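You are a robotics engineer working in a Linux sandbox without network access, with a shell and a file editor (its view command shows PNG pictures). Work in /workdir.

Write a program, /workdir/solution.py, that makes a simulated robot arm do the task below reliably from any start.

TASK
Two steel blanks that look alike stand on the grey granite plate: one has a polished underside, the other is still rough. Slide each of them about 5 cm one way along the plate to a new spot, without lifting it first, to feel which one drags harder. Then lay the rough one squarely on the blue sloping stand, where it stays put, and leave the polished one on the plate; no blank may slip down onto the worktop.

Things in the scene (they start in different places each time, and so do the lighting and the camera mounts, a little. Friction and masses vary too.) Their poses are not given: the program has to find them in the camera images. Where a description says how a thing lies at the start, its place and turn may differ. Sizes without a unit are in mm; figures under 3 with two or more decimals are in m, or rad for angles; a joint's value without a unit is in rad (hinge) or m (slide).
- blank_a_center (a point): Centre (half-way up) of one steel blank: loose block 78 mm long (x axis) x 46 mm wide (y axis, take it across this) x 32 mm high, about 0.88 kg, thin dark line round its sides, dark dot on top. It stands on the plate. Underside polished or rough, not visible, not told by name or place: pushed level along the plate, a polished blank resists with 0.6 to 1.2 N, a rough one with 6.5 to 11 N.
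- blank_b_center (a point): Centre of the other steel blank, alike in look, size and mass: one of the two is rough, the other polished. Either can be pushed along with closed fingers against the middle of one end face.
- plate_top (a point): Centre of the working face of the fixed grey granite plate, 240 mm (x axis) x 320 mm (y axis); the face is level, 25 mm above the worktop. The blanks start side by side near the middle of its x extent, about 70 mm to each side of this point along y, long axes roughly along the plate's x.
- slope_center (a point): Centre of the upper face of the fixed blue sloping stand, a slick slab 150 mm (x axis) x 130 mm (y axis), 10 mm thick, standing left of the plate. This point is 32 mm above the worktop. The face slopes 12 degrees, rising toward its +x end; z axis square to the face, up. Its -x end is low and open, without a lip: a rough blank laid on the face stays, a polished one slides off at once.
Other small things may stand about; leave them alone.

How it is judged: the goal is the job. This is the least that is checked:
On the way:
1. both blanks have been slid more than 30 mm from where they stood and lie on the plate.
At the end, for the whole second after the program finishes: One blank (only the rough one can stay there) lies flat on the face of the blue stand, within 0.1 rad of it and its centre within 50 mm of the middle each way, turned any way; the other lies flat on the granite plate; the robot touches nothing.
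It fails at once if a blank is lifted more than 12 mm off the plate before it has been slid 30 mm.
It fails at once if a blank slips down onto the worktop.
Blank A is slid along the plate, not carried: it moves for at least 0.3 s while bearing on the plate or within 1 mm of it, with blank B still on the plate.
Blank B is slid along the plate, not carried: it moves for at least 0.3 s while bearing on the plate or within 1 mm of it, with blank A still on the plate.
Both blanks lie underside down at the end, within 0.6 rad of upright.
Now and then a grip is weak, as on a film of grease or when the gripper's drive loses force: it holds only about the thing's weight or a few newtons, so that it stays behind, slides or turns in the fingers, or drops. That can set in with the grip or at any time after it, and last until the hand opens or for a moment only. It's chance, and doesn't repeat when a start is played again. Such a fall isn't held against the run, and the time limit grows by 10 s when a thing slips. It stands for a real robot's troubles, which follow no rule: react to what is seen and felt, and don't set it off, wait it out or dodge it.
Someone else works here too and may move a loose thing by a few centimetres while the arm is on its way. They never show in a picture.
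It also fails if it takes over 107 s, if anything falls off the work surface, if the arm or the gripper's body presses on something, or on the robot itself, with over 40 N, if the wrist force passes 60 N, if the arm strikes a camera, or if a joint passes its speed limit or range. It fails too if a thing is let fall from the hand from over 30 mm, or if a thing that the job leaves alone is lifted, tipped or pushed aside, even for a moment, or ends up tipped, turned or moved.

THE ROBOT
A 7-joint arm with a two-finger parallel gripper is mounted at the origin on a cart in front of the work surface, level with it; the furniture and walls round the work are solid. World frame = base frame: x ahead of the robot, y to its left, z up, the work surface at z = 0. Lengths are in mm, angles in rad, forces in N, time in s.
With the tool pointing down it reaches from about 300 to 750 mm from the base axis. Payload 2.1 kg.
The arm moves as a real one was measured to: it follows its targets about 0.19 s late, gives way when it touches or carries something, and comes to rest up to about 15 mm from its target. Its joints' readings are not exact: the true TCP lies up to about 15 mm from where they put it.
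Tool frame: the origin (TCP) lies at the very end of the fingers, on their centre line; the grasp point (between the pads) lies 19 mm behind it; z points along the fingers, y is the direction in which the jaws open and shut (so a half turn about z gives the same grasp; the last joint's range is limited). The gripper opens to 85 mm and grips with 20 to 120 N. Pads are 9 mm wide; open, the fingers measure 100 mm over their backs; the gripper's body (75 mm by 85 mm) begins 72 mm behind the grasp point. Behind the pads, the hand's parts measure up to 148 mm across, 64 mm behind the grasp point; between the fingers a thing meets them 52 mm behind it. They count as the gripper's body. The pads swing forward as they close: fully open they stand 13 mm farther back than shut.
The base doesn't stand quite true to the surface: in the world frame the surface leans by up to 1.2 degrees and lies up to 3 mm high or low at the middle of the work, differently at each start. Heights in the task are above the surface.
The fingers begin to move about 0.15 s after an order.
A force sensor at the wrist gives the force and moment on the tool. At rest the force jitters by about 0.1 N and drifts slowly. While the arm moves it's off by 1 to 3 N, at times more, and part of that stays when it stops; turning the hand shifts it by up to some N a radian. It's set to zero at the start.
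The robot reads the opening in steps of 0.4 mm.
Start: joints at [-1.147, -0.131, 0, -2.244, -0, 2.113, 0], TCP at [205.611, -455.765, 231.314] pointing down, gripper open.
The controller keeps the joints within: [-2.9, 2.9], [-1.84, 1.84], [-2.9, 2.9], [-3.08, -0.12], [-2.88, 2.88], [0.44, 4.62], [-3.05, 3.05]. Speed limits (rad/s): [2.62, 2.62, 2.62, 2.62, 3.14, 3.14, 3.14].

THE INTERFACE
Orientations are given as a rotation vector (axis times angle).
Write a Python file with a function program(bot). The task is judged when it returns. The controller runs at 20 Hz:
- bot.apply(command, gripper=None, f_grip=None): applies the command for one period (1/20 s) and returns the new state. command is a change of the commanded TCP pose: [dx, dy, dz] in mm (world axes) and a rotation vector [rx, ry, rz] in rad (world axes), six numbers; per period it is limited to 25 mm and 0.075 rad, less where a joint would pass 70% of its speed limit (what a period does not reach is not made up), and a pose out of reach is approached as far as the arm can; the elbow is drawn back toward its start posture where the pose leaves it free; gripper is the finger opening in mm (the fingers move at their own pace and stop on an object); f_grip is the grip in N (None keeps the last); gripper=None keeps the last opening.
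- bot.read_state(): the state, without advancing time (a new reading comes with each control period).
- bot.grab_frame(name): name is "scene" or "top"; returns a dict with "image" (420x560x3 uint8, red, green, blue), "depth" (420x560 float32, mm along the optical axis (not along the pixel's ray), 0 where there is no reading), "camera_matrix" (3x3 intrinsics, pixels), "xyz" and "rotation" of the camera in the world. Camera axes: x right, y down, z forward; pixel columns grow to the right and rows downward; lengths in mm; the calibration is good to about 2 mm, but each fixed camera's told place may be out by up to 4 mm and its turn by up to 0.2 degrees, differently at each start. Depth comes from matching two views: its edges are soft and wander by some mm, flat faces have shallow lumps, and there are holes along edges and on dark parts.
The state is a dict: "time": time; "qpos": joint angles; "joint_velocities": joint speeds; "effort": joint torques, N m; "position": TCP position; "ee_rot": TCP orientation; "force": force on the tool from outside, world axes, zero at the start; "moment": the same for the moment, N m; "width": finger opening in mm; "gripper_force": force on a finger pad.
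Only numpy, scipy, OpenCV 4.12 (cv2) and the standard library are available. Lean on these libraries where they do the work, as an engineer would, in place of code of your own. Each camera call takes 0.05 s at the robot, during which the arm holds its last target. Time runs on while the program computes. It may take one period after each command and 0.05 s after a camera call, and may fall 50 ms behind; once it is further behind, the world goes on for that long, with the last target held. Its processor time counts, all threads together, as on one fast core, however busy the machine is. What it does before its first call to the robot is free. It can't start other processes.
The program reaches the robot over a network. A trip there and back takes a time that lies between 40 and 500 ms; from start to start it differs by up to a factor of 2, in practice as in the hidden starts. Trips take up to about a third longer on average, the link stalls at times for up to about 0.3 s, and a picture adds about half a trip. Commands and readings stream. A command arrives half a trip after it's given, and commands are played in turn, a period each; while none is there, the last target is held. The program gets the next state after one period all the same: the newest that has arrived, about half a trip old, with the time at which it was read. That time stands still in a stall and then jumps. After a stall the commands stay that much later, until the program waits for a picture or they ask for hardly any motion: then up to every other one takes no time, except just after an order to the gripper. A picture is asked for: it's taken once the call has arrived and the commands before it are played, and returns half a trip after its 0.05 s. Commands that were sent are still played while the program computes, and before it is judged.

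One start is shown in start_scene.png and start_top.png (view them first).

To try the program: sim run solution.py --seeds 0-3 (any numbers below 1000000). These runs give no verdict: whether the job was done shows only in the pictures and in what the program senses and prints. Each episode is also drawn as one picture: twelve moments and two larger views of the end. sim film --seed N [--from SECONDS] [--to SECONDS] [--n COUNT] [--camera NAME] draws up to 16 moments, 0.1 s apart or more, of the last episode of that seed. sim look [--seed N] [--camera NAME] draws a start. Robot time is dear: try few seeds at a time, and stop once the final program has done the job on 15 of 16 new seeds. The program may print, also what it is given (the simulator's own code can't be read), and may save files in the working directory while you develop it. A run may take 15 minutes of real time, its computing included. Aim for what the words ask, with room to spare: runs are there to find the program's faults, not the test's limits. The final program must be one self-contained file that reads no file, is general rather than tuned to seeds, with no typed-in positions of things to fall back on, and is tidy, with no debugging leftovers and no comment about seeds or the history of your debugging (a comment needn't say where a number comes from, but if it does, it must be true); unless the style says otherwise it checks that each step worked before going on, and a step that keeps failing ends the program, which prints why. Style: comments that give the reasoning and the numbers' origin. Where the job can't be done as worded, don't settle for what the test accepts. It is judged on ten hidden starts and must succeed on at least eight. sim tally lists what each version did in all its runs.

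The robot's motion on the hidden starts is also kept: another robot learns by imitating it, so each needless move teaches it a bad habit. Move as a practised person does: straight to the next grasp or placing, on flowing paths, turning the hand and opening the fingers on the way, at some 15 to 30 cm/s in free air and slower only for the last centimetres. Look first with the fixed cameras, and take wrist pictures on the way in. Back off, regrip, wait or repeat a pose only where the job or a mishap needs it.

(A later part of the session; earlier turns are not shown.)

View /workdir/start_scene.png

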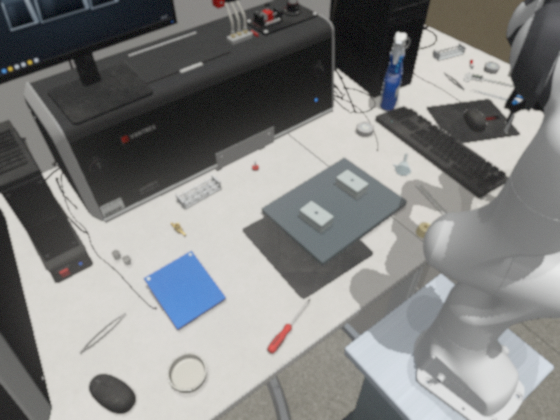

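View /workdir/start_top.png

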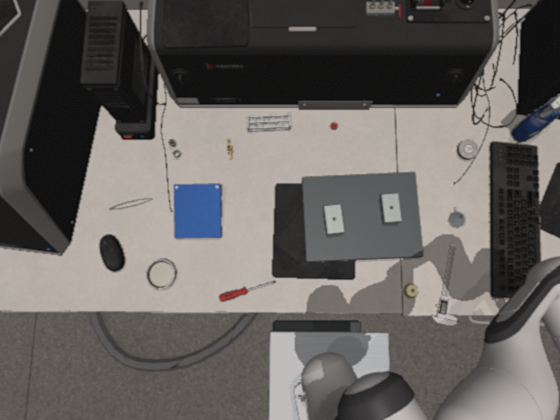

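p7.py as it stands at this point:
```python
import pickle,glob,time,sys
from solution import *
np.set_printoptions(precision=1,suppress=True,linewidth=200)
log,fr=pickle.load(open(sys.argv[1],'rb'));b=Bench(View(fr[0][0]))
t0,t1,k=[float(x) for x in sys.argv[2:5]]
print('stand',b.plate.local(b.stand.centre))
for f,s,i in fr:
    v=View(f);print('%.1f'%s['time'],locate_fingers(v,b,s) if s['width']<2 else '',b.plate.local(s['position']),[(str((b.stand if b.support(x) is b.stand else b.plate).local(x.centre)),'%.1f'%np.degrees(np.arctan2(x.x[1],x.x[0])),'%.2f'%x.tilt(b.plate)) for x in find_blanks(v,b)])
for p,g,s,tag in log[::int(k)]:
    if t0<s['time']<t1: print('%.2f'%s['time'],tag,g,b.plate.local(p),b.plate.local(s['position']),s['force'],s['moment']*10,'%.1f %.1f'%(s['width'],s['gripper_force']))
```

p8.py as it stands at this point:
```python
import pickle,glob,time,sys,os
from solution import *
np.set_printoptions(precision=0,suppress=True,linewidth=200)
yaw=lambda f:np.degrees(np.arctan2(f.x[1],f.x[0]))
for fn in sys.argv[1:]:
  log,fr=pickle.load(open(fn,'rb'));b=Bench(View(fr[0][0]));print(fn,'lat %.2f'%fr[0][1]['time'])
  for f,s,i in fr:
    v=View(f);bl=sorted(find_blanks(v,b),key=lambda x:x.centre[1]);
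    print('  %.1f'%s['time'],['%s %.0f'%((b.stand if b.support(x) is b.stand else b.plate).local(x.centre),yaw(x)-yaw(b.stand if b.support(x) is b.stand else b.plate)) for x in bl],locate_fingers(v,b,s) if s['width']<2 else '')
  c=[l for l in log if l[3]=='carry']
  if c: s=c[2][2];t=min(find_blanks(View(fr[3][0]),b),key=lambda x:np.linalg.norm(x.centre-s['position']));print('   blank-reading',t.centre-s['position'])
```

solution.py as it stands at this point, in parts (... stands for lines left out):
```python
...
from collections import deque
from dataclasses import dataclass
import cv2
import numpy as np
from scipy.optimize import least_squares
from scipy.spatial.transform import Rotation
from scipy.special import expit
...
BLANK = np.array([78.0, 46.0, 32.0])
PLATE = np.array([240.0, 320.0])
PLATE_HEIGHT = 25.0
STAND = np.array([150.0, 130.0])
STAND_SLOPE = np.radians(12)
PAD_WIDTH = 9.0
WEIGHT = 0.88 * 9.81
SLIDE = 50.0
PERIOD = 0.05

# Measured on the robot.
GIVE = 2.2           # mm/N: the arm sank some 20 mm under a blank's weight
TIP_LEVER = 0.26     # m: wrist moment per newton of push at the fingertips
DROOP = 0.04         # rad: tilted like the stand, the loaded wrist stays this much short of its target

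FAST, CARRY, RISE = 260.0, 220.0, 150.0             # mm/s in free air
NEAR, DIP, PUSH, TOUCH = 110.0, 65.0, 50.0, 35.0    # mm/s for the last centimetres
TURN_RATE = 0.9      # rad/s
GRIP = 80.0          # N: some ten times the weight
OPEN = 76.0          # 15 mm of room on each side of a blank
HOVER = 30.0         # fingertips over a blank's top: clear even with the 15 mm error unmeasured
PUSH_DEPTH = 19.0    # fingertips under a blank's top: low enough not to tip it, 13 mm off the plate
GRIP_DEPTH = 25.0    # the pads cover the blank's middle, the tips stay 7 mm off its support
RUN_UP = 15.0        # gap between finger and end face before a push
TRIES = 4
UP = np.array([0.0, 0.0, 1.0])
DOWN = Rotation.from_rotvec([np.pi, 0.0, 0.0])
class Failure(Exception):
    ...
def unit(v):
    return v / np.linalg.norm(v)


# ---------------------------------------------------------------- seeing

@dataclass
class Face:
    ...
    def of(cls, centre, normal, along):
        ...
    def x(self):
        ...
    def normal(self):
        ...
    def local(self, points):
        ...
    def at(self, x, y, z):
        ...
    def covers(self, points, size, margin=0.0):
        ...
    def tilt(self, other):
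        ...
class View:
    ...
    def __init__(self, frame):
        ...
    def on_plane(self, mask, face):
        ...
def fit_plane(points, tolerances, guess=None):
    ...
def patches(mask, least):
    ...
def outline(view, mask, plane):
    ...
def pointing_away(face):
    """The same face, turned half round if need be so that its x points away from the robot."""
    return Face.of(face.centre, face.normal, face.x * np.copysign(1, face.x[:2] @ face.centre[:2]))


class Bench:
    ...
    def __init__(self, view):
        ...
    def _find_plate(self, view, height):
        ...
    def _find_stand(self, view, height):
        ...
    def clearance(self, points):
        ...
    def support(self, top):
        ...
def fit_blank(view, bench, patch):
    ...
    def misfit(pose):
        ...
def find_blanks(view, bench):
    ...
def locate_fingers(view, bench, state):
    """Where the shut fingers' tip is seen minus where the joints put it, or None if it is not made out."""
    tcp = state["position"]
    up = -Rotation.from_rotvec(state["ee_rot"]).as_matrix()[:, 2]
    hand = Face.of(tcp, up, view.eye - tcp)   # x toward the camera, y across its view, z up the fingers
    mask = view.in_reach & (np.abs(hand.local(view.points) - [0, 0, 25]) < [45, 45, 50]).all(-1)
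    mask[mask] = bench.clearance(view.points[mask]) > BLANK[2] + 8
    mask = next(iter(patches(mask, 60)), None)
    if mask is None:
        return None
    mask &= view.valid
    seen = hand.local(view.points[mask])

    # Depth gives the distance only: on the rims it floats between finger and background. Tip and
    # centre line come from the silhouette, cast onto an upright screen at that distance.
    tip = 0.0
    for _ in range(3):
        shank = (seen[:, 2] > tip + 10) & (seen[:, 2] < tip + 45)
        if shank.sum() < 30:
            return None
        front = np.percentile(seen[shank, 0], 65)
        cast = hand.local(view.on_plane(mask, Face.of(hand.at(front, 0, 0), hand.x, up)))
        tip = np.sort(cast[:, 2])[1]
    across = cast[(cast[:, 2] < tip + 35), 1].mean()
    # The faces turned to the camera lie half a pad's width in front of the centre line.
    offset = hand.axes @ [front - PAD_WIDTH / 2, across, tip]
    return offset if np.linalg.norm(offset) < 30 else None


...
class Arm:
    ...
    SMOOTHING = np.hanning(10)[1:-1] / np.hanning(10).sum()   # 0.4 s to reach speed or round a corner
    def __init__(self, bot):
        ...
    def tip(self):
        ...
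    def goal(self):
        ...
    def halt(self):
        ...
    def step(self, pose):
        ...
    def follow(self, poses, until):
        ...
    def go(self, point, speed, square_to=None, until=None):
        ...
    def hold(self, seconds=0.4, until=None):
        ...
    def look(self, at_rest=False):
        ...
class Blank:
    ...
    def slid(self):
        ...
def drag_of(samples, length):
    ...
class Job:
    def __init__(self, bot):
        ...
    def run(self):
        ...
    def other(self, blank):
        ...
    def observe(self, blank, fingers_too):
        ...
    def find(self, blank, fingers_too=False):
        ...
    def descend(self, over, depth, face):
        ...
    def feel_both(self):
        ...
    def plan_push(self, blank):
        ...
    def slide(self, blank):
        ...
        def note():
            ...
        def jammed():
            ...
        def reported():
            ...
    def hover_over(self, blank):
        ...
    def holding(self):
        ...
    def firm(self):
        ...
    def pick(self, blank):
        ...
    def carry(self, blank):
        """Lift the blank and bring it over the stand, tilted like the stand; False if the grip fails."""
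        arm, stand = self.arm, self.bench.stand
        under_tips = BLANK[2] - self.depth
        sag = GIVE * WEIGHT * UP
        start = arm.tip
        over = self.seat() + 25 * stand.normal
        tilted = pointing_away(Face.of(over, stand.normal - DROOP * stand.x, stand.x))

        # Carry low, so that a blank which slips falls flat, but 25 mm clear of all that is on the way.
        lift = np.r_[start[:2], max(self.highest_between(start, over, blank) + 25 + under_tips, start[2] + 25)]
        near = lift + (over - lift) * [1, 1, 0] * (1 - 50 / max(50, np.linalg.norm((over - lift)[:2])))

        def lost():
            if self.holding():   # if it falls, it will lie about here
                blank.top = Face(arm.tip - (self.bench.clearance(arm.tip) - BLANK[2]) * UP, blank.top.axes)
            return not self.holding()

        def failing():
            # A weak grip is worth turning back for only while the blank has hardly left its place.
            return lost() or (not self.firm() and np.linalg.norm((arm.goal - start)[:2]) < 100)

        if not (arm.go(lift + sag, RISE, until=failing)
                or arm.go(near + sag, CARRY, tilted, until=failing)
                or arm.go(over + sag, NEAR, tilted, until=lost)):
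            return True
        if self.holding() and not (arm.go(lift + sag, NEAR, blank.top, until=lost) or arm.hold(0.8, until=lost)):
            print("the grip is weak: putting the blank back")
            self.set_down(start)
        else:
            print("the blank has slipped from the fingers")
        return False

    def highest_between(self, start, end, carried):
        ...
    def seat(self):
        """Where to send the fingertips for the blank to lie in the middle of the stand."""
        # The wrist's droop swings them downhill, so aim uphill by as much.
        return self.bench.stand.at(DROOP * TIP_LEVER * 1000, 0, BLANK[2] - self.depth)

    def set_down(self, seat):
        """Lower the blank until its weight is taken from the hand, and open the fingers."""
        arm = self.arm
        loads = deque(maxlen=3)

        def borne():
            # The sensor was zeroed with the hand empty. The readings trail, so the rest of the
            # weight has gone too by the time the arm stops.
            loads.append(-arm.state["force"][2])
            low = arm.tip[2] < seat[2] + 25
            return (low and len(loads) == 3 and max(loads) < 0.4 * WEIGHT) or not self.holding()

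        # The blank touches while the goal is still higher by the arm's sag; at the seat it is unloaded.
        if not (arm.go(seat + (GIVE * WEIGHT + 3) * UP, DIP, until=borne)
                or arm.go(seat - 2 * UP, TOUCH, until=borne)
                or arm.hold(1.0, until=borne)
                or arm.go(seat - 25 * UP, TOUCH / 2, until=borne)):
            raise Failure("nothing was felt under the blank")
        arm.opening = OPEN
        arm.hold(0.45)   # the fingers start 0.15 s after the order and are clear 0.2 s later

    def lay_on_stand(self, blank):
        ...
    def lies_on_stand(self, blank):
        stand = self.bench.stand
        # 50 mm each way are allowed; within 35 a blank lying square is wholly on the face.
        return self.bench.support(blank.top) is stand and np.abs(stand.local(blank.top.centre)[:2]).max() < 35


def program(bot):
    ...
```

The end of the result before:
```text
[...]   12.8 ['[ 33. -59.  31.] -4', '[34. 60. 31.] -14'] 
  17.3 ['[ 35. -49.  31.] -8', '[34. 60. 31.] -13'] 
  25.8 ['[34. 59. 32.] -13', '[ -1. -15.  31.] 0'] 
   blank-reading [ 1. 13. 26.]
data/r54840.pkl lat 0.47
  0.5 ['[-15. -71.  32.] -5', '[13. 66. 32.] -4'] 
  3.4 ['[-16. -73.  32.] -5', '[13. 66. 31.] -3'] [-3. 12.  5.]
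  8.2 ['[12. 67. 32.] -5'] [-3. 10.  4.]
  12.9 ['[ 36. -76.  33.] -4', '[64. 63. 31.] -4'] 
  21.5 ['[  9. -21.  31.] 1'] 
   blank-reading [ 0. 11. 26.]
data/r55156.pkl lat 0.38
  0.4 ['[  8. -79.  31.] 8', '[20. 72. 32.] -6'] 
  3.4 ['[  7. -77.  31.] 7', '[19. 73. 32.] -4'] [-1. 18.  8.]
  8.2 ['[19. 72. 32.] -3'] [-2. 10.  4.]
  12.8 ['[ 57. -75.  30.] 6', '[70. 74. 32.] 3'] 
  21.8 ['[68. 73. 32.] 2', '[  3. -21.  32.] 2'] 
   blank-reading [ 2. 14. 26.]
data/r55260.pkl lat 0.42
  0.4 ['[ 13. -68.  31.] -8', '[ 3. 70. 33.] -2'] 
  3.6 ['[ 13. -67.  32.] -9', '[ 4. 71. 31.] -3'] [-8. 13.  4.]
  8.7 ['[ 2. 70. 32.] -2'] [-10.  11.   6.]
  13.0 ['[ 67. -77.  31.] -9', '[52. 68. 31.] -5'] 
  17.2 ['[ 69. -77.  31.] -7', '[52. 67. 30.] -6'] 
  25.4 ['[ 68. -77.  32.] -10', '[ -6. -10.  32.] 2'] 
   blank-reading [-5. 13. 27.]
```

```bash
cd /workdir; cat > p9.py <<'E'
import pickle,glob,time,sys,os
from solution import *
np.set_printoptions(precision=1,suppress=True,linewidth=200)
for fn in sys.argv[1:]:
  log,fr=pickle.load(open(fn,'rb'));b=Bench(View(fr[0][0]))
  k=[i for i,l in enumerate(log) if l[3]=='set_down'][-1]
  p,g,s,_=log[k-3];rad=Face.of(b.stand.centre,UP,b.stand.centre)
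  t=[x for x in find_blanks(View(fr[-1][0]),b) if b.support(x) is b.stand][0]
  A=Rotation.from_rotvec(s['ee_rot'])*DOWN.inv()
  print(fn,'standyaw %.0f az %.0f'%tuple(np.degrees([np.arctan2(b.stand.x[1],b.stand.x[0]),np.arctan2(rad.x[1],rad.x[0])])),'read-cmd world',s['position']-p,'radial',(s['position']-p)@rad.axes,'blank-read',t.at(0,0,-24)-s['position'],'rot',(Rotation.from_matrix(b.stand.axes).inv()*A).as_rotvec()*1000,s['force'])
  j=np.argmax([np.linalg.norm(l[2]['force']) for l in log]);print('    peak',log[j][3],log[j][2]['time'],log[j][2]['force'])
E
python3 p9.py data/r*; python3 p7.py data/r54840.pkl 13.5 21 2; python3 p7.py data/r53948.pkl 14.5 19 2
```

```bash
cd /workdir; sim film --seed 5 --from 13 --to 27 --n 16
```

```text
data/r51905.pkl standyaw 23 az 35 read-cmd world [-10.9  -9.5  -3.2] radial [-14.4  -1.5  -3.2] blank-read [-5.4  4.9  5. ] rot [-13.8  -2.9   9.2] [-8.6 -4.   7.8]
    peak set_down 18.0417 [-8.7 -4.2  8. ]
data/r53270.pkl standyaw -10 az 33 read-cmd world [-10.5  -7.    1.8] radial [-12.6  -0.2   1.8] blank-read [-1.7  1.5  4.2] rot [-20.1 -13.    9.5] [-4.4 -1.9  1.7]
    peak pick 14.15 [-9.3  2.3 29.1]
data/r53948.pkl standyaw -5 az 32 read-cmd world [-11.5  -7.    0.7] radial [-13.5   0.2   0.7] blank-read [-3.5  3.3  1. ] rot [-17.7  -8.3  12. ] [-4.9 -2.5  1.1]
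    peak carry 20.3 [ -0.4  -0.1 -10.9]
data/r54840.pkl standyaw -11 az 34 read-cmd world [-9.5 -7.8  5.3] radial [-12.2  -1.2   5.3] blank-read [ 1.4 -1.3 -2.7] rot [-24.1 -30.2   9.1] [-6.  -1.8  7.1]
    peak lay_on_stand 19.9583 [-8.2 -3.4 12.7]
data/r55156.pkl standyaw -20 az 28 read-cmd world [-12.4  -5.4   2.9] radial [-13.4   1.1   2.9] blank-read [-2.8  2.2  0.4] rot [-19.9 -11.    8.8] [-5.2 -1.1  2.1]
    peak carry 15.8583 [ -1.2  -0.7 -10.7]
data/r55260.pkl standyaw 22 az 39 read-cmd world [-10.7  -8.9  -3.1] radial [-14.   -0.3  -3.1] blank-read [-9.1  5.7  4.4] rot [-7.1 -2.9 10.3] [-4.  -3.4  3.5]
    peak pick 14.8083 [-0.2  7.3  7.3]
stand [-19.  367.6   6.6]
0.5  [-294.7 -332.8  201.5] [('[13.4 66.2 31.7]', '2.6', '0.00'), ('[-15.5 -71.1  32.3]', '1.9', '0.00')]
3.4 [-2.9 11.5  4.9] [ -79.2 -108.3   64.1] [('[13.5 66.2 31.4]', '3.3', '0.00'), ('[-15.6 -72.8  31.9]', '1.6', '0.00')]
8.2 [-2.9 10.1  4. ] [-39.7   7.8  53.7] [('[12.1 66.8 31.6]', '1.3', '0.00')]
12.9  [ 36.3 -91.9  58.2] [('[64.1 62.8 31.4]', '2.1', '0.00'), ('[ 36.1 -76.   32.5]', '2.9', '0.00')]
21.5  [ -9.1 353.5  82.8] [('[  8.5 -20.6  31.2]', '-10.5', '0.21')]
13.54 descend 76.0 [ 37.8 -87.   21.6] [ 36.9 -91.2  57.2] [ 1.5  0.1 -0.3] [ 0.3  0.4 -0.2] 76.0 0.0
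13.62 descend 76.0 [ 37.8 -87.   14.8] [ 37.  -91.   57.2] [1.5 0.3 0.3] [ 0.3  0.6 -0.2] 76.0 0.0
13.75 pick 76.0 [ 37.8 -87.    8.6] [ 36.4 -90.1  55.1] [1.1 0.5 0.6] [ 0.2  0.4 -0.1] 76.0 0.0
13.81 pick 76.0 [ 37.8 -87.    4.5] [ 35.5 -89.1  52.6] [2.1 0.6 0.6] [ 0.2  0.2 -0.2] 76.0 0.0
13.96 pick 76.0 [ 37.8 -87.    3.2] [ 32.9 -86.5  42.3] [1.1 0.1 0.1] [ 0.4  0.4 -0.2] 76.0 0.0
14.04 pick 76.0 [ 37.8 -87.    3.1] [ 32.8 -86.   35.7] [ 1.   0.8 -0.2] [ 0.3  0.2 -0.2] 76.0 0.0
14.11 pick 0.0 [ 37.8 -87.    3.1] [ 32.8 -85.8  30.4] [ 0.8  0.8 -0.1] [ 0.3  0.2 -0.2] 76.0 0.0
14.28 pick 0.0 [ 37.8 -87.    3.1] [ 32.9 -85.7  18.7] [ 1.3  0.2 -0.1] [ 0.3  0.2 -0.1] 76.0 0.0
14.35 pick 0.0 [ 37.8 -87.    3.1] [ 33.  -85.6  14.2] [ 1.5  0.5 -0. ] [ 0.3  0.1 -0.2] 76.0 0.0
14.45 pick 0.0 [ 37.8 -87.    3.1] [ 32.9 -85.5   9.1] [ 1.7  0.5 -0.1] [ 0.2  0.1 -0.2] 76.0 0.0
14.51 pick 0.0 [ 37.8 -87.    3.1] [ 32.7 -85.3   6.9] [ 1.3  0.3 -0.4] [ 0.3  0.2 -0.1] 76.0 0.0
14.67 pick 0.0 [ 37.8 -87.    3.1] [ 32.8 -85.1   4.6] [ 1.5  0.3 -0.3] [ 0.3  0.  -0.2] 75.6 0.0
14.73 pick 0.0 [ 37.8 -87.    3.1] [ 33.1 -85.2   4.8] [ 1.6  0.1 -0.3] [ 0.2  0.  -0.1] 66.2 0.0
14.82 pick 0.0 [ 37.8 -87.    3.1] [ 33.6 -85.3   5.1] [ 1.4  0.4 -0.4] [ 0.2  0.1 -0.2] 52.4 0.0
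14.96 carry 0.0 [ 37.7 -87.    3.3] [ 34.8 -87.1   6.6] [-1.1  0.3 -0. ] [-1.3  8.3 -0.3] 42.9 87.0
15.01 carry 0.0 [ 37.6 -87.1   6.4] [ 34.9 -87.1   6.6] [-1.1  0.8  4.2] [-0.7  7.4 -0.5] 42.9 87.5
15.16 carry 0.0 [ 37.2 -87.1  16. ] [ 34.9 -87.1   6.6] [-0.9  0.7  3.5] [-1.   7.1 -0.5] 42.9 87.5
15.28 carry 0.0 [ 36.5 -87.2  30.5] [ 34.9 -87.1   6.6] [-1.   0.7  3.6] [-1.1  7.3 -0.4] 42.9 87.5
15.33 carry 0.0 [ 35.9 -87.2  46.2] [ 34.9 -87.1   6.6] [-1.2  0.6  3.6] [-1.1  7.4 -0.4] 42.9 87.5
15.43 carry 0.0 [ 35.1 -87.   61.7] [ 34.9 -87.1   6.6] [-1.1  0.8  3.8] [-1.3  7.6 -0.2] 42.9 87.5
15.53 carry 0.0 [ 34.1 -82.7  74.2] [ 34.9 -87.1   6.6] [-1.3  0.7  4.1] [-1.3  7.8 -0.1] 42.9 87.6
15.66 carry 0.0 [ 32.3 -69.4  80.4] [ 34.9 -87.1   6.7] [-0.6  0.4  0.5] [-1.5  5.8 -0.1] 42.9 87.3
15.78 carry 0.0 [ 30.  -49.1  81.5] [ 35.  -87.2   6.9] [ 1.3 -0.1 -8.4] [-1.2 -0.  -0.1] 42.9 86.3
15.87 carry 0.0 [ 27.6 -27.3  81.6] [ 34.9 -86.9   7.9] [ 1.6  0.1 -9.9] [-0.1  0.  -0.2] 42.9 86.2
15.96 carry 0.0 [25.2 -5.5 81.6] [ 34.3 -86.3  13.1] [  1.1  -0.  -10.9] [ 0.1  0.5 -0.2] 42.9 86.1
16.04 carry 0.0 [22.7 16.4 81.7] [ 34.6 -86.2  22.7] [ 0.9 -0.6 -9.8] [-0.3  0.2 -0.1] 42.9 86.1
16.15 carry 0.0 [20.3 38.2 81.7] [ 36.  -85.6  39.2] [ 1.3 -0.3 -9.3] [-1.5  0.7 -0.1] 42.9 86.2
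16.25 carry 0.0 [17.9 60.1 81.8] [ 38.4 -81.5  53.9] [ 1.8 -1.5 -7. ] [-2.9 -0.4 -0.1] 42.9 86.3
16.36 carry 0.0 [15.5 81.9 81.8] [ 39.  -68.4  63.2] [ 2.7 -1.8 -7.1] [-3.7 -1.4 -0.2] 42.9 86.3
16.45 carry 0.0 [ 13.  103.8  81.9] [ 35.5 -48.9  65.4] [ 1.6 -0.5 -8.8] [-1.8  0.7 -0.1] 42.9 86.3
16.51 carry 0.0 [ 10.6 125.6  81.9] [ 33.  -34.3  65.1] [ 0.8  0.5 -8.5] [-0.8  0.9 -0.2] 42.9 86.3
16.64 carry 0.0 [  8.2 147.4  82. ] [28.6  0.2 62.6] [ 1.1  0.3 -9.5] [ 0.6  1.  -0.1] 42.9 86.2
16.77 carry 0.0 [  5.7 169.3  82. ] [24.1 32.5 60.9] [ 1.4  1.2 -8.4] [ 0.7  1.5 -0.1] 42.9 86.2
16.87 carry 0.0 [  3.3 191.1  82.1] [21.  53.1 60.6] [ 1.3  0.1 -9.8] [ 0.5  2.  -0.2] 42.9 86.2
16.95 carry 0.0 [  0.9 213.   82.1] [18.2 71.4 60.9] [ 1.4  1.  -8.5] [ 0.2  2.3 -0.2] 42.9 86.2
17.06 carry 0.0 [ -1.6 234.8  82.2] [14.8 95.2 61.5] [ 1.9  0.6 -7.5] [ 0.3  2.7 -0.2] 42.9 86.2
17.17 carry 0.0 [ -4.  256.7  82.2] [ 11.4 119.5  62.1] [ 1.5  0.8 -7.7] [ 0.4  3.2 -0.1] 42.9 86.2
17.26 carry 0.0 [ -6.4 278.3  82.2] [  8.4 140.4  62.6] [ 1.   0.6 -8.1] [ 0.6  3.9 -0.1] 42.6 92.3
17.37 carry 0.0 [ -8.6 297.8  81.3] [  4.5 164.8  62.7] [ 1.   0.9 -8.9] [ 0.9  4.2 -0.2] 42.6 92.3
17.45 carry 0.0 [-10.2 312.4  78.4] [  1.6 183.1  62.9] [ 1.   0.  -8.5] [ 1.1  4.6 -0.2] 42.6 92.3
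17.57 carry 0.0 [-11.3 323.2  73.9] [ -2.4 208.3  63.2] [ 0.5  0.3 -8.4] [ 1.3  5.2 -0.2] 42.6 92.3
17.60 carry 0.0 [-12.4 333.2  69.1] [ -3.5 215.4  63.3] [ 0.2 -0.2 -8.8] [ 1.3  5.3 -0.2] 42.6 92.3
17.75 set_down 0.0 [-13.4 343.   64.3] [ -8.5 247.3  63.8] [ 1.   1.2 -9.3] [ 2.2  5.6 -0.1] 42.6 92.3
17.85 set_down 0.0 [-14.  350.9  59.2] [-12.3 267.9  64.1] [ 1.2  1.3 -9. ] [ 2.7  6.1 -0.1] 42.6 92.4
17.97 set_down 0.0 [-13.6 354.5  53.6] [-18.1 289.8  64.3] [ 1.2  0.9 -8.7] [4.5 7.6 0.1] 42.6 92.4
18.07 set_down 0.0 [-12.4 354.8  47.6] [-22.9 303.9  64.1] [ 0.6  1.3 -8.5] [4.8 8.8 0.1] 42.6 92.4
18.18 set_down 0.0 [-11.1 354.4  41.7] [-25.1 311.2  63.6] [ 0.8  0.7 -7.8] [ 3.3  8.4 -0.2] 42.6 92.4
18.25 set_down 0.0 [-10.2 354.2  36.6] [-25.9 315.9  62.2] [ 0.8 -0.3 -8.3] [ 2.8  8.2 -0.3] 42.6 92.4
18.34 set_down 0.0 [ -9.9 354.1  32.6] [-26.5 322.2  59.2] [ 0.4 -0.3 -8.3] [ 2.8  8.2 -0.3] 42.6 92.4
18.48 set_down 0.0 [ -9.8 354.1  29.1] [-27.5 333.3  53.2] [ 0.6 -0.4 -8.5] [ 3.4  8.4 -0.1] 42.6 92.4
18.57 set_down 0.0 [ -9.8 354.1  25.7] [-28.3 341.   48.4] [ 1.2  0.7 -8.5] [ 4.4  8.7 -0. ] 42.6 92.4
18.66 set_down 0.0 [ -9.8 354.1  22.3] [-28.5 346.6  43.3] [ 1.1  0.9 -9. ] [5. 9. 0.] 42.6 92.4
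18.77 set_down 0.0 [ -9.8 354.1  18.9] [-27.3 348.8  36.3] [ 1.   0.4 -8.5] [4.3 8.7 0.1] 42.6 92.4
18.85 set_down 0.0 [ -9.7 354.1  15.7] [-26.  348.   31.6] [ 1.1  0.6 -8.4] [ 3.8  8.4 -0.1] 42.6 92.4
18.95 set_down 0.0 [ -9.7 354.1  13.6] [-24.4 346.4  25.8] [ 0.8  0.3 -8.8] [ 3.2  8.1 -0.3] 42.6 92.4
19.01 set_down 0.0 [ -9.7 354.1  12.9] [-23.7 345.6  22.7] [ 1.1  0.2 -8.3] [ 3.2  8.  -0.2] 42.6 92.4
19.16 set_down 0.0 [ -9.7 354.1  12.9] [-22.6 345.3  17.8] [ 0.8 -0.2 -6.6] [ 3.6  6.8 -0.1] 42.6 92.4
19.26 set_down 0.0 [ -9.7 354.1  12.9] [-21.7 346.3  17.8] [-3.  -1.2  0.7] [-1.9 14.6 -1.4] 42.6 93.4
19.36 set_down 76.0 [ -9.7 354.1  12.9] [-21.3 346.6  17.9] [-4.5 -2.1  4.8] [-3.8 18.8 -1.9] 42.6 93.9
19.45 set_down 76.0 [ -9.7 354.1  12.9] [-20.8 346.9  17.9] [-5.  -1.7  4.9] [-2.4 20.  -1.4] 42.6 93.8
19.55 set_down 76.0 [ -9.7 354.1  12.9] [-20.3 347.3  18. ] [-5.5 -2.3  6.4] [-3.5 22.  -1.6] 42.6 94.1
19.65 set_down 76.0 [ -9.7 354.1  12.9] [-19.9 347.5  18.1] [-6.6 -2.3  8.3] [-4.4 23.  -1.8] 42.6 94.3
19.77 set_down 76.0 [ -9.7 354.1  12.9] [-19.7 347.7  18. ] [-7.4 -3.  10.7] [-6.1 24.2 -2.1] 42.6 94.6
19.86 lay_on_stand 76.0 [ -9.9 354.2  13.7] [-19.5 347.8  18. ] [-7.7 -3.3 11.6] [-6.8 24.7 -2.3] 42.6 94.7
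19.94 lay_on_stand 76.0 [-10.8 354.5  18.2] [-19.3 347.9  18. ] [-8.1 -3.3 12.5] [-7.2 25.1 -2.4] 42.6 94.8
20.01 lay_on_stand 76.0 [-12.6 355.   27.3] [-19.2 348.1  17.9] [-2.1 -0.3 -0.8] [ 1.7 13.4 -0.4] 44.9 29.4
20.18 lay_on_stand 76.0 [-14.8 355.7  38.7] [-14.9 349.   16.2] [1.  0.1 0.3] [ 1.4  3.3 -0.1] 69.7 0.0
20.27 lay_on_stand 76.0 [-16.2 356.1  51.2] [-12.7 348.7  15.5] [ 1.5 -0.   0.3] [ 1.3  3.2 -0.2] 76.0 0.0
20.36 find 76.0 [-16.7 356.2  64.5] [-11.8 348.7  15.1] [ 1.1 -0.3  0.1] [ 1.3  3.2 -0.1] 76.0 0.0
20.41 find 76.0 [-16.8 356.2  75.6] [-11.6 348.8  14.9] [ 0.9 -0.2  0.1] [ 1.3  3.2 -0.1] 76.0 0.0
20.56 find 76.0 [-16.9 356.1  81.1] [-11.5 349.5  15. ] [ 0.7 -0.2  0.2] [ 1.3  3.4 -0.2] 76.0 0.0
20.66 find 76.0 [-16.9 356.1  82.1] [-11.2 351.3  15.9] [ 1.   0.3 -0.5] [ 1.2  3.4 -0.2] 76.0 0.0
stand [-44.4 395.3   6. ]
0.4  [-310.9 -422.   214.1] [('[-17.6  68.8  30.5]', '-16.9', '0.00'), ('[-19.2 -57.7  31.5]', '-9.2', '0.00')]
3.5 [-2.5 11.7  5.8] [-84.3 -95.5  63.2] [('[-18.6  68.5  30.6]', '-16.6', '0.00'), ('[-19.4 -57.7  31.7]', '-9.1', '0.00')]
8.3 [-4.7  9.8  4.3] [-76.6  21.7  53. ] [('[-17.4  68.7  31.1]', '-16.1', '0.00')]
12.8  [ 35.7 -77.1  57.5] [('[33.9 60.3 30.7]', '-18.9', '0.00'), ('[ 33.1 -59.2  31.2]', '-8.7', '0.00')]
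17.3  [ 37.2 -78.   56.3] [('[34.1 59.7 31. ]', '-17.5', '0.00'), ('[ 35.3 -49.4  31.1]', '-12.3', '0.00')]
25.8  [-34.7 381.1  85.6] [('[ -0.6 -15.5  31.4]', '-4.4', '0.21'), ('[33.7 59.5 31.6]', '-18.1', '0.00')]
14.56 pick 0.0 [ 37.6 -69.7   1.3] [ 32.  -71.7   3.4] [-0.3 -0.7  0.1] [-0.2  0.2  0.2] 65.0 0.0
14.62 pick 0.0 [ 37.6 -69.7   1.3] [ 32.3 -71.7   3.7] [-0.1 -0.5 -0.1] [-0.2  0.1  0.1] 56.3 0.0
14.78 carry 0.0 [ 37.5 -69.7   1.5] [ 33.6 -72.2   4.9] [-1.9 -0.4  3.9] [0.3 6.3 0.2] 42.9 88.5
14.87 carry 0.0 [ 37.4 -69.7   4.5] [ 33.6 -72.2   4.9] [-1.9 -0.6  2.8] [-0.5  5.6  0.2] 42.9 88.3
14.97 carry 0.0 [ 36.9 -69.9  13.5] [ 33.6 -72.2   4.9] [-1.9 -0.6  2.9] [-0.8  5.8  0.3] 42.9 88.3
15.07 carry 0.0 [ 36.1 -70.1  27.3] [ 33.6 -72.2   4.9] [-2.2 -0.7  2.9] [-0.7  5.6  0.3] 42.9 88.2
15.18 carry 0.0 [ 35.3 -70.4  42.1] [ 33.6 -72.2   4.9] [-2.1 -0.7  3.1] [-0.9  5.7  0.2] 42.9 88.2
15.26 carry 0.0 [ 34.4 -70.7  57. ] [ 33.6 -72.2   4.9] [-2.2 -0.7  3. ] [-0.9  5.7  0.3] 42.9 88.2
15.38 carry 0.0 [ 33.4 -69.3  70.7] [ 33.7 -72.2   5. ] [-2.5 -0.6  0.5] [-0.9  6.3  0.3] 42.9 88.2
15.47 carry 0.0 [ 31.6 -60.8  79.6] [ 33.8 -72.3   5.2] [-1.4 -0.8 -5. ] [-1.7  2.6  0.3] 42.9 87.5
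15.57 carry 0.0 [ 28.7 -43.3  82.3] [ 34.5 -72.3   7.5] [-1.3 -0.3 -5.9] [-0.6  2.6  0. ] 42.9 82.0
15.68 carry 0.0 [ 25.4 -21.6  82.1] [ 35.6 -72.4  13.6] [-1.  -2.2 -5.1] [-3.4  2.3  0.3] 42.6 81.6
15.78 carry 0.0 [22.   0.4 81.8] [ 36.5 -72.6  23.2] [-0.3 -1.4 -5.3] [-2.7  1.5  0.1] 41.4 81.4
15.86 carry 0.0 [18.6 22.4 81.4] [ 37.5 -73.9  34.7] [-0.7 -1.4 -2. ] [ 5.3  0.5 -0.4] 33.9 0.0
15.96 hover_over 76.0 [18.9 20.7 81. ] [ 40.1 -74.5  53.3] [-0.3 -1.6 -0.4] [-1.3  0.1  0.1] 9.5 0.0
16.08 hover_over 76.0 [20.7 11.4 78.6] [ 43.  -66.9  73.9] [ 0.6 -2.   1.7] [-1.3  0.5  0.1] 0.0 0.0
16.18 hover_over 76.0 [24.3 -7.6 73.8] [ 42.7 -51.8  82.1] [ 0.2 -2.2  0.7] [-1.5  0.3  0.1] 0.0 0.0
16.27 hover_over 76.0 [ 28.8 -31.   67.8] [ 37.8 -30.9  83.1] [ 0.6 -1.5  0.3] [-0.6  0.9  0.1] 0.0 0.0
16.35 find 76.0 [ 33.1 -53.1  62.1] [ 34.2 -11.5  81.9] [-0.4 -0.7  1.3] [-0.5  0.8  0.2] 0.0 0.0
16.47 find 76.0 [ 35.9 -67.5  58.4] [28.8 16.5 79. ] [ 0.8  1.7 -0.1] [1.4 0.6 0.1] 0.4 0.0
16.57 find 76.0 [ 36.8 -72.3  57.2] [24.5 26.9 77.4] [-0.2  2.1 -0.8] [2.  1.2 0.2] 15.8 0.0
16.68 find 76.0 [ 36.8 -72.6  57.1] [23.7 20.7 77. ] [0.2 0.8 0. ] [1.3 0.5 0.2] 30.7 0.0
17.44 descend 76.0 [ 36.9 -72.2  56.5] [ 37.9 -76.8  56.5] [-0.3 -0.6  0.1] [-0.2  0.6  0.2] 76.0 0.0
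17.54 descend 76.0 [ 37.5 -69.7  52.8] [ 38.3 -76.4  56.9] [-0.2 -0.6 -0.2] [-0.3  0.5  0.2] 76.0 0.0
17.64 descend 76.0 [ 38.6 -65.1  45.4] [ 38.4 -76.4  57.1] [-0.4 -0.6 -0.2] [-0.4  0.6  0.2] 76.0 0.0
17.73 descend 76.0 [ 39.5 -61.3  37.2] [ 38.4 -76.4  57.1] [-0.2 -0.6 -0.3] [-0.3  0.5  0.2] 76.0 0.0
17.85 descend 76.0 [ 39.8 -60.   29.9] [ 38.4 -76.4  57.1] [-0.3 -0.7 -0.3] [-0.4  0.5  0.2] 76.0 0.0
17.93 descend 76.0 [ 39.8 -59.9  23.1] [ 38.4 -76.4  57.1] [-0.3 -0.9 -0.4] [-0.4  0.6  0.2] 76.0 0.0
17.99 descend 76.0 [ 39.8 -59.9  16.4] [ 38.4 -76.1  56.8] [ 0.1 -0.8 -0.2] [-0.6  0.4  0.2] 76.0 0.0
18.11 pick 76.0 [ 39.8 -59.9   9.8] [ 37.6 -73.8  54.3] [ 0.1 -0.7  0.4] [-0.6  0.6  0.2] 76.0 0.0
18.25 pick 76.0 [ 39.8 -59.9   4.4] [ 35.2 -68.2  46.7] [-0.1 -0.5 -0.3] [-0.4  0.  -0. ] 76.0 0.0
18.33 pick 76.0 [ 39.8 -59.9   1.8] [ 33.8 -64.8  40.6] [-0.6  0.1  0.2] [0.1 0.3 0.1] 76.0 0.0
18.43 pick 76.0 [ 39.8 -59.9   1.3] [ 33.5 -62.5  33.1] [ 0.4 -0.3  0.1] [-0.1  0.   0.1] 76.0 0.0
18.54 pick 0.0 [ 39.8 -59.9   1.3] [ 33.5 -62.2  25.1] [ 0.3 -0.9 -0.5] [-0.3  0.3  0.2] 76.0 0.0
18.62 pick 0.0 [ 39.8 -59.9   1.3] [ 33.5 -62.3  19.2] [-0.7 -0.5  0. ] [-0.4  0.2  0.3] 76.0 0.0
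18.73 pick 0.0 [ 39.8 -59.9   1.3] [ 33.5 -62.4  12.6] [-0.  -0.9 -0.1] [-0.5 -0.   0.1] 76.0 0.0
18.84 pick 0.0 [ 39.8 -59.9   1.3] [ 33.2 -62.5   6.4] [-0.2 -0.4 -0.3] [-0.2  0.2  0.2] 76.0 0.0
18.93 pick 0.0 [ 39.8 -59.9   1.3] [ 33.2 -62.5   3.7] [-0.2 -0.5 -0.3] [-0.3  0.2  0.2] 76.0 0.0
```

```text
picture: /workdir/pics/part_0_5.png
```

View /workdir/pics/part_0_5.png

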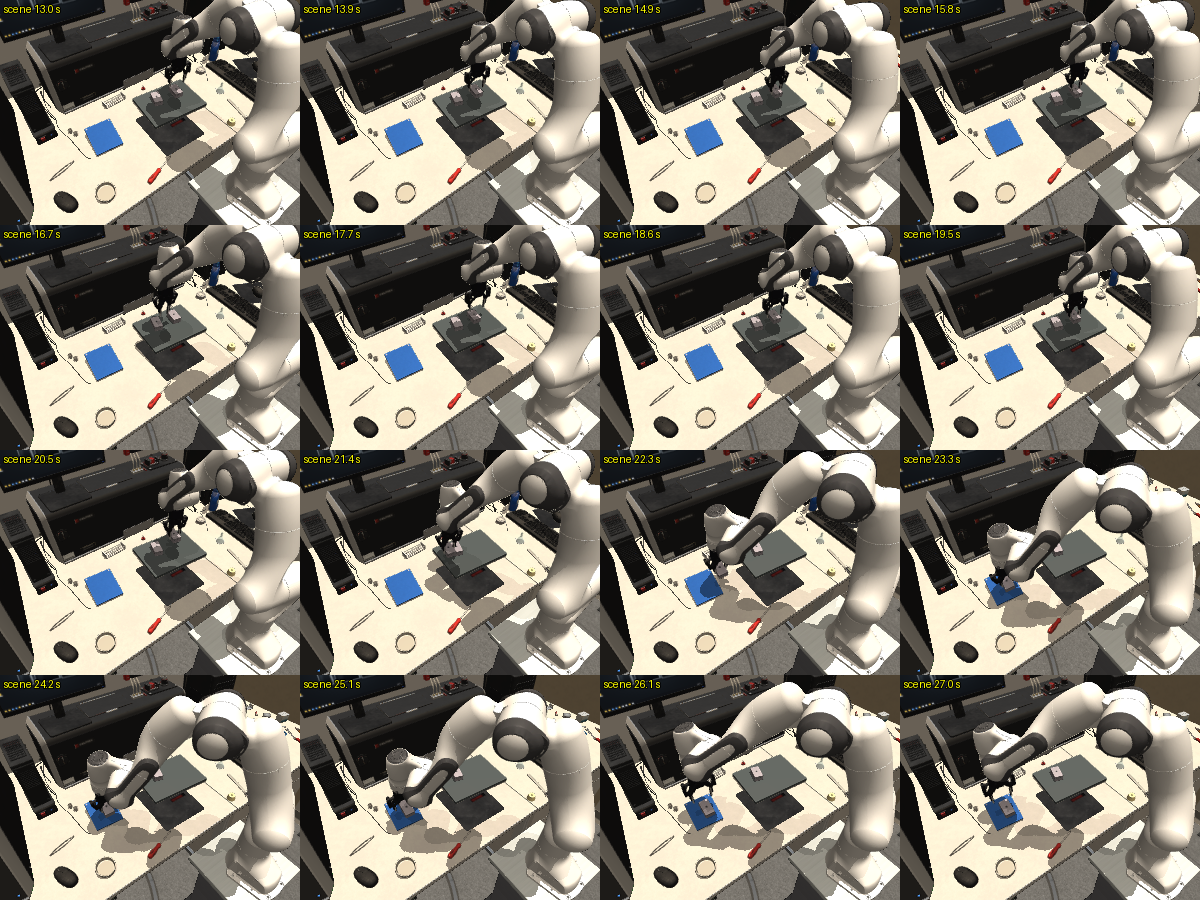

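```bash
cd /workdir; python3 - <<'E'
s=open('solution.py').read()
def rep(a,b):
    global s
    assert s.count(a)==1,a
    s=s.replace(a,b)
rep('''DROOP = 0.04         # rad: tilted like the stand, the loaded wrist stays this much short of its target
''','''DROOP = 0.04         # rad: tilted like the stand, the loaded hand hangs this much toward the base
TIP_TRIM = 3.0       # mm: the camera puts the tip this much higher than a touch on the plate does
''')
rep('across, tip]','across, tip - TIP_TRIM]')
rep('''stand.normal - DROOP * stand.x, stand.x))''','''unit(stand.normal - DROOP * outward(over)), stand.x))''')
rep('''        # The wrist's droop swings them downhill, so aim uphill by as much.
        return self.bench.stand.at(DROOP * TIP_LEVER * 1000, 0, BLANK[2] - self.depth)
''','''        stand = self.bench.stand
        # The droop swings them toward the base, so aim outward along the face by as much.
        x, y, _ = DROOP * TIP_LEVER * 1000 * outward(stand.centre) @ stand.axes
        return stand.at(x, y, BLANK[2] - self.depth)
''')
rep('''    return v / np.linalg.norm(v)
''','''    return v / np.linalg.norm(v)


def outward(point):
    """The level direction from the robot's base to a point."""
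    return unit(point * [1, 1, 0])
''')
rep('face.x[:2] @ face.centre[:2]','face.x @ outward(face.centre)')
rep('arm.go(seat - 2 * UP, TOUCH','arm.go(seat, TOUCH')
rep('arm.go(over + sag, NEAR, tilted','arm.go(over + sag, RISE, tilted')
open('solution.py','w').write(s)
E
cat > drop.py <<'E'

def hook(s,tag,g,f):
    if not hasattr(s,'b0'):
        s.b0=Bench(View(s.fr[0][0]));s.n=0
        s.at=[105,135,165,185,240,290][int(s.fr[0][0]['xyz'][0]*1000)%6];print('drop at',s.at)
    if tag=='carry' and s.n==0 and s.b0.plate.local(s.cmd)[1]>s.at+40: s.n=1
    if 0<s.n<4: s.n+=1;return 55,f
    return g,f
Spy.hook=hook
E
rm data/r*; cat solution.py devtail.py drop.py > devdrop.py; sim run devdrop.py --seeds 10-15 | grep -v drawn; python3 p8.py data/r*
```

```text
seed 10: ran (37.12 s, 0.18 s of it while the program computed)
  peaks (forces smoothed over 0.04 s; joint_speed as a share of its limit): {'wrist_N': 15.87, 'joint_speed': 0.33}
  printed:
    drop at 290
    right blank: drags 1.1 N
    left blank: drags 3.6 N
    the rough blank does not lie squarely on the stand: taking it again
    the fingers have no good hold
    the fingers have no good hold
    done: the left blank is the rough one; it lies (-4, -16) mm from the stand's middle
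    data/r54108.pkl
seed 11: ran (28.52 s, 0.23 s of it while the program computed)
  peaks (forces smoothed over 0.04 s; joint_speed as a share of its limit): {'wrist_N': 12.78, 'joint_speed': 0.42}
  printed:
    drop at 165
    right blank: drags 3.5 N
    left blank: drags 1.0 N
    the blank has slipped from the fingers
    done: the right blank is the rough one; it lies (-2, -13) mm from the stand's middle
    data/r55780.pkl
seed 12: ran (40.3 s, 0.29 s of it while the program computed)
  peaks (forces smoothed over 0.04 s; joint_speed as a share of its limit): {'wrist_N': 36.89, 'joint_speed': 0.33}
  printed:
    drop at 185
    right blank: drags 0.9 N
    left blank: drags 2.8 N
    the rough blank does not lie squarely on the stand: taking it again
    the fingers have no good hold
    the fingers have no good hold
    the fingers have no good hold
    the fingers have no good hold
    the fingers have no good hold
    stopped: the rough blank could not be laid on the stand
    data/r55082.pkl
seed 13: ran (30.15 s, 0.25 s of it while the program computed)
  peaks (forces smoothed over 0.04 s; joint_speed as a share of its limit): {'wrist_N': 15.26, 'joint_speed': 0.34}
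  printed:
    drop at 290
    right blank: drags 0.8 N
    left blank: drags 3.6 N
    the rough blank does not lie squarely on the stand: taking it again
    done: the left blank is the rough one; it lies (-2, -12) mm from the stand's middle
    data/r54013.pkl
seed 14: ran (33.95 s, 0.16 s of it while the program computed)
  peaks (forces smoothed over 0.04 s; joint_speed as a share of its limit): {'wrist_N': 14.53, 'joint_speed': 0.35}
  printed:
    drop at 290
    right blank: drags 3.6 N
    left blank: drags 0.8 N
    the rough blank does not lie squarely on the stand: taking it again
    the blank has slipped from the fingers
    done: the right blank is the rough one; it lies (-3, -14) mm from the stand's middle
    data/r54923.pkl
seed 15: ran (21.72 s, 0.15 s of it while the program computed)
  peaks (forces smoothed over 0.04 s; joint_speed as a share of its limit): {'wrist_N': 11.55, 'joint_speed': 0.39}
  printed:
    drop at 290
    right blank: drags 4.2 N
    left blank: drags 1.1 N
    done: the right blank is the rough one; it lies (3, -10) mm from the stand's middle
    data/r52765.pkl
6 run
data/r52765.pkl lat 0.30
  0.3 ['[ -4. -61.  32.] 9', '[ 1. 63. 31.] -7'] 
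  3.4 ['[ -5. -61.  33.] 7', '[ 2. 63. 32.] -7'] [-10.   7.  -4.]
  8.2 ['[ 3. 64. 32.] -7'] [-10.   4.  -2.]
  12.6 ['[ 46. -53.  31.] 7', '[53. 55. 32.] -8'] 
  20.2 ['[54. 56. 33.] -10', '[  3. -10.  32.] -2'] 
   blank-reading [-6.  7. 19.]
data/r54013.pkl lat 0.35
  0.3 ['[ 16. -59.  32.] -13', '[-17.  80.  32.] 9'] 
  3.7 ['[ 16. -58.  32.] -12', '[-18.  79.  31.] 9'] [-7.  8.  3.]
  8.6 ['[-18.  81.  32.] 9'] [-11.   9.   8.]
  13.0 ['[ 69. -68.  31.] -12', '[30. 91. 30.] 9'] 
  20.1 ['[-43. -51.  32.] 19'] 
  21.5 ['[ 69. -69.  31.] -12', '[-42. -51.  32.] 20'] 
  28.6 ['[ -2. -12.  32.] -1'] 
   blank-reading [-6.  7. 28.]
data/r54108.pkl lat 0.43
  0.4 ['[ -3. -60.  32.] 8', '[-2. 63. 30.] -4'] 
  3.5 ['[ -1. -60.  32.] 8', '[-0. 64. 31.] -3'] [-8. 17.  5.]
  8.3 ['[-2. 63. 31.] -4'] [-9. 14.  6.]
  12.7 ['[ 48. -54.  33.] 4', '[49. 63. 30.] -5'] 
  19.3 ['[ 48. -54.  33.] 5', '[-66. 358.   6.] -27'] 
  20.9 ['[ 48. -53.  32.] 5', '[-66. 359.   7.] -24'] 
  24.6 ['[ 48. -53.  32.] 8', '[-66. 358.   6.] -27'] 
  28.3 ['[ 50. -53.  32.] 6', '[-66. 356.   7.] -25'] 
  35.6 ['[ 49. -54.  32.] 6', '[ -4. -16.  31.] 1'] 
   blank-reading [-4. 16. 27.]
data/r54923.pkl lat 0.36
  0.4 ['[ -3. -68.  32.] -10', '[ 7. 70. 32.] 6'] 
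  3.4 ['[ -2. -67.  33.] -11', '[ 6. 70. 33.] 6'] [-4. 14. -1.]
  8.0 ['[ 7. 70. 33.] 7'] [-9. 16.  5.]
  12.5 ['[ 48. -77.  32.] -10', '[57. 80. 31.] 8'] 
  19.5 ['[57. 80. 32.] 9', '[-59. 297.   5.] -15'] 
  21.0 ['[-60. 297.   5.] -15'] 
  25.4 ['[-59. 296.   5.] -17'] 
  32.4 ['[57. 80. 31.] 7', '[ -3. -14.  32.] 1'] 
   blank-reading [-3. 16. 24.]
data/r55082.pkl lat 0.33
  0.3 ['[ 16. -61.  31.] -9', '[-7. 65. 30.] 1'] 
  3.8 ['[ 16. -61.  32.] -10', '[-7. 65. 31.] 2'] [-11.   3.   1.]
  8.5 ['[-7. 65. 31.] 1'] [-12.   4.   5.]
  12.7 ['[ 71. -67.  32.] -13', '[47. 72. 31.] 0'] 
  18.5 ['[ 72. -66.  32.] -12', '[-37. 242.   7.] -10'] 
  19.9 ['[ 71. -67.  31.] -12', '[-37. 241.   7.] -12'] 
  23.6 ['[ 70. -67.  32.] -12', '[-41. 193.   6.] -11'] 
  27.5 ['[ 72. -66.  32.] -9', '[-42. 192.   5.] -11'] 
  31.2 ['[ 71. -66.  32.] -11', '[-42. 192.   5.] -13'] 
  34.9 ['[ 71. -66.  33.] -8', '[-42. 190.   5.] -13'] 
  38.8 ['[ 71. -66.  31.] -10', '[-42. 189.   6.] -14'] 
   blank-reading [-8.  5. 25.]
data/r55780.pkl lat 0.41
  0.4 ['[ 17. -66.  31.] -2', '[-14.  79.  31.] -9'] 
  3.4 ['[ 18. -66.  32.] -2', '[-14.  78.  31.] -11'] [-10.  13.   1.]
  8.6 ['[-13.  77.  31.] -10'] [-10.   7.   2.]
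  13.3 ['[ 70. -66.  32.] 0', '[39. 72. 31.] -9'] 
  19.6 ['[38. 73. 30.] -7', '[-51. 243.   7.] 4'] 
  27.0 ['[39. 72. 30.] -9', '[ -2. -13.  31.] 3'] 
   blank-reading [-6. 12. 23.]
```

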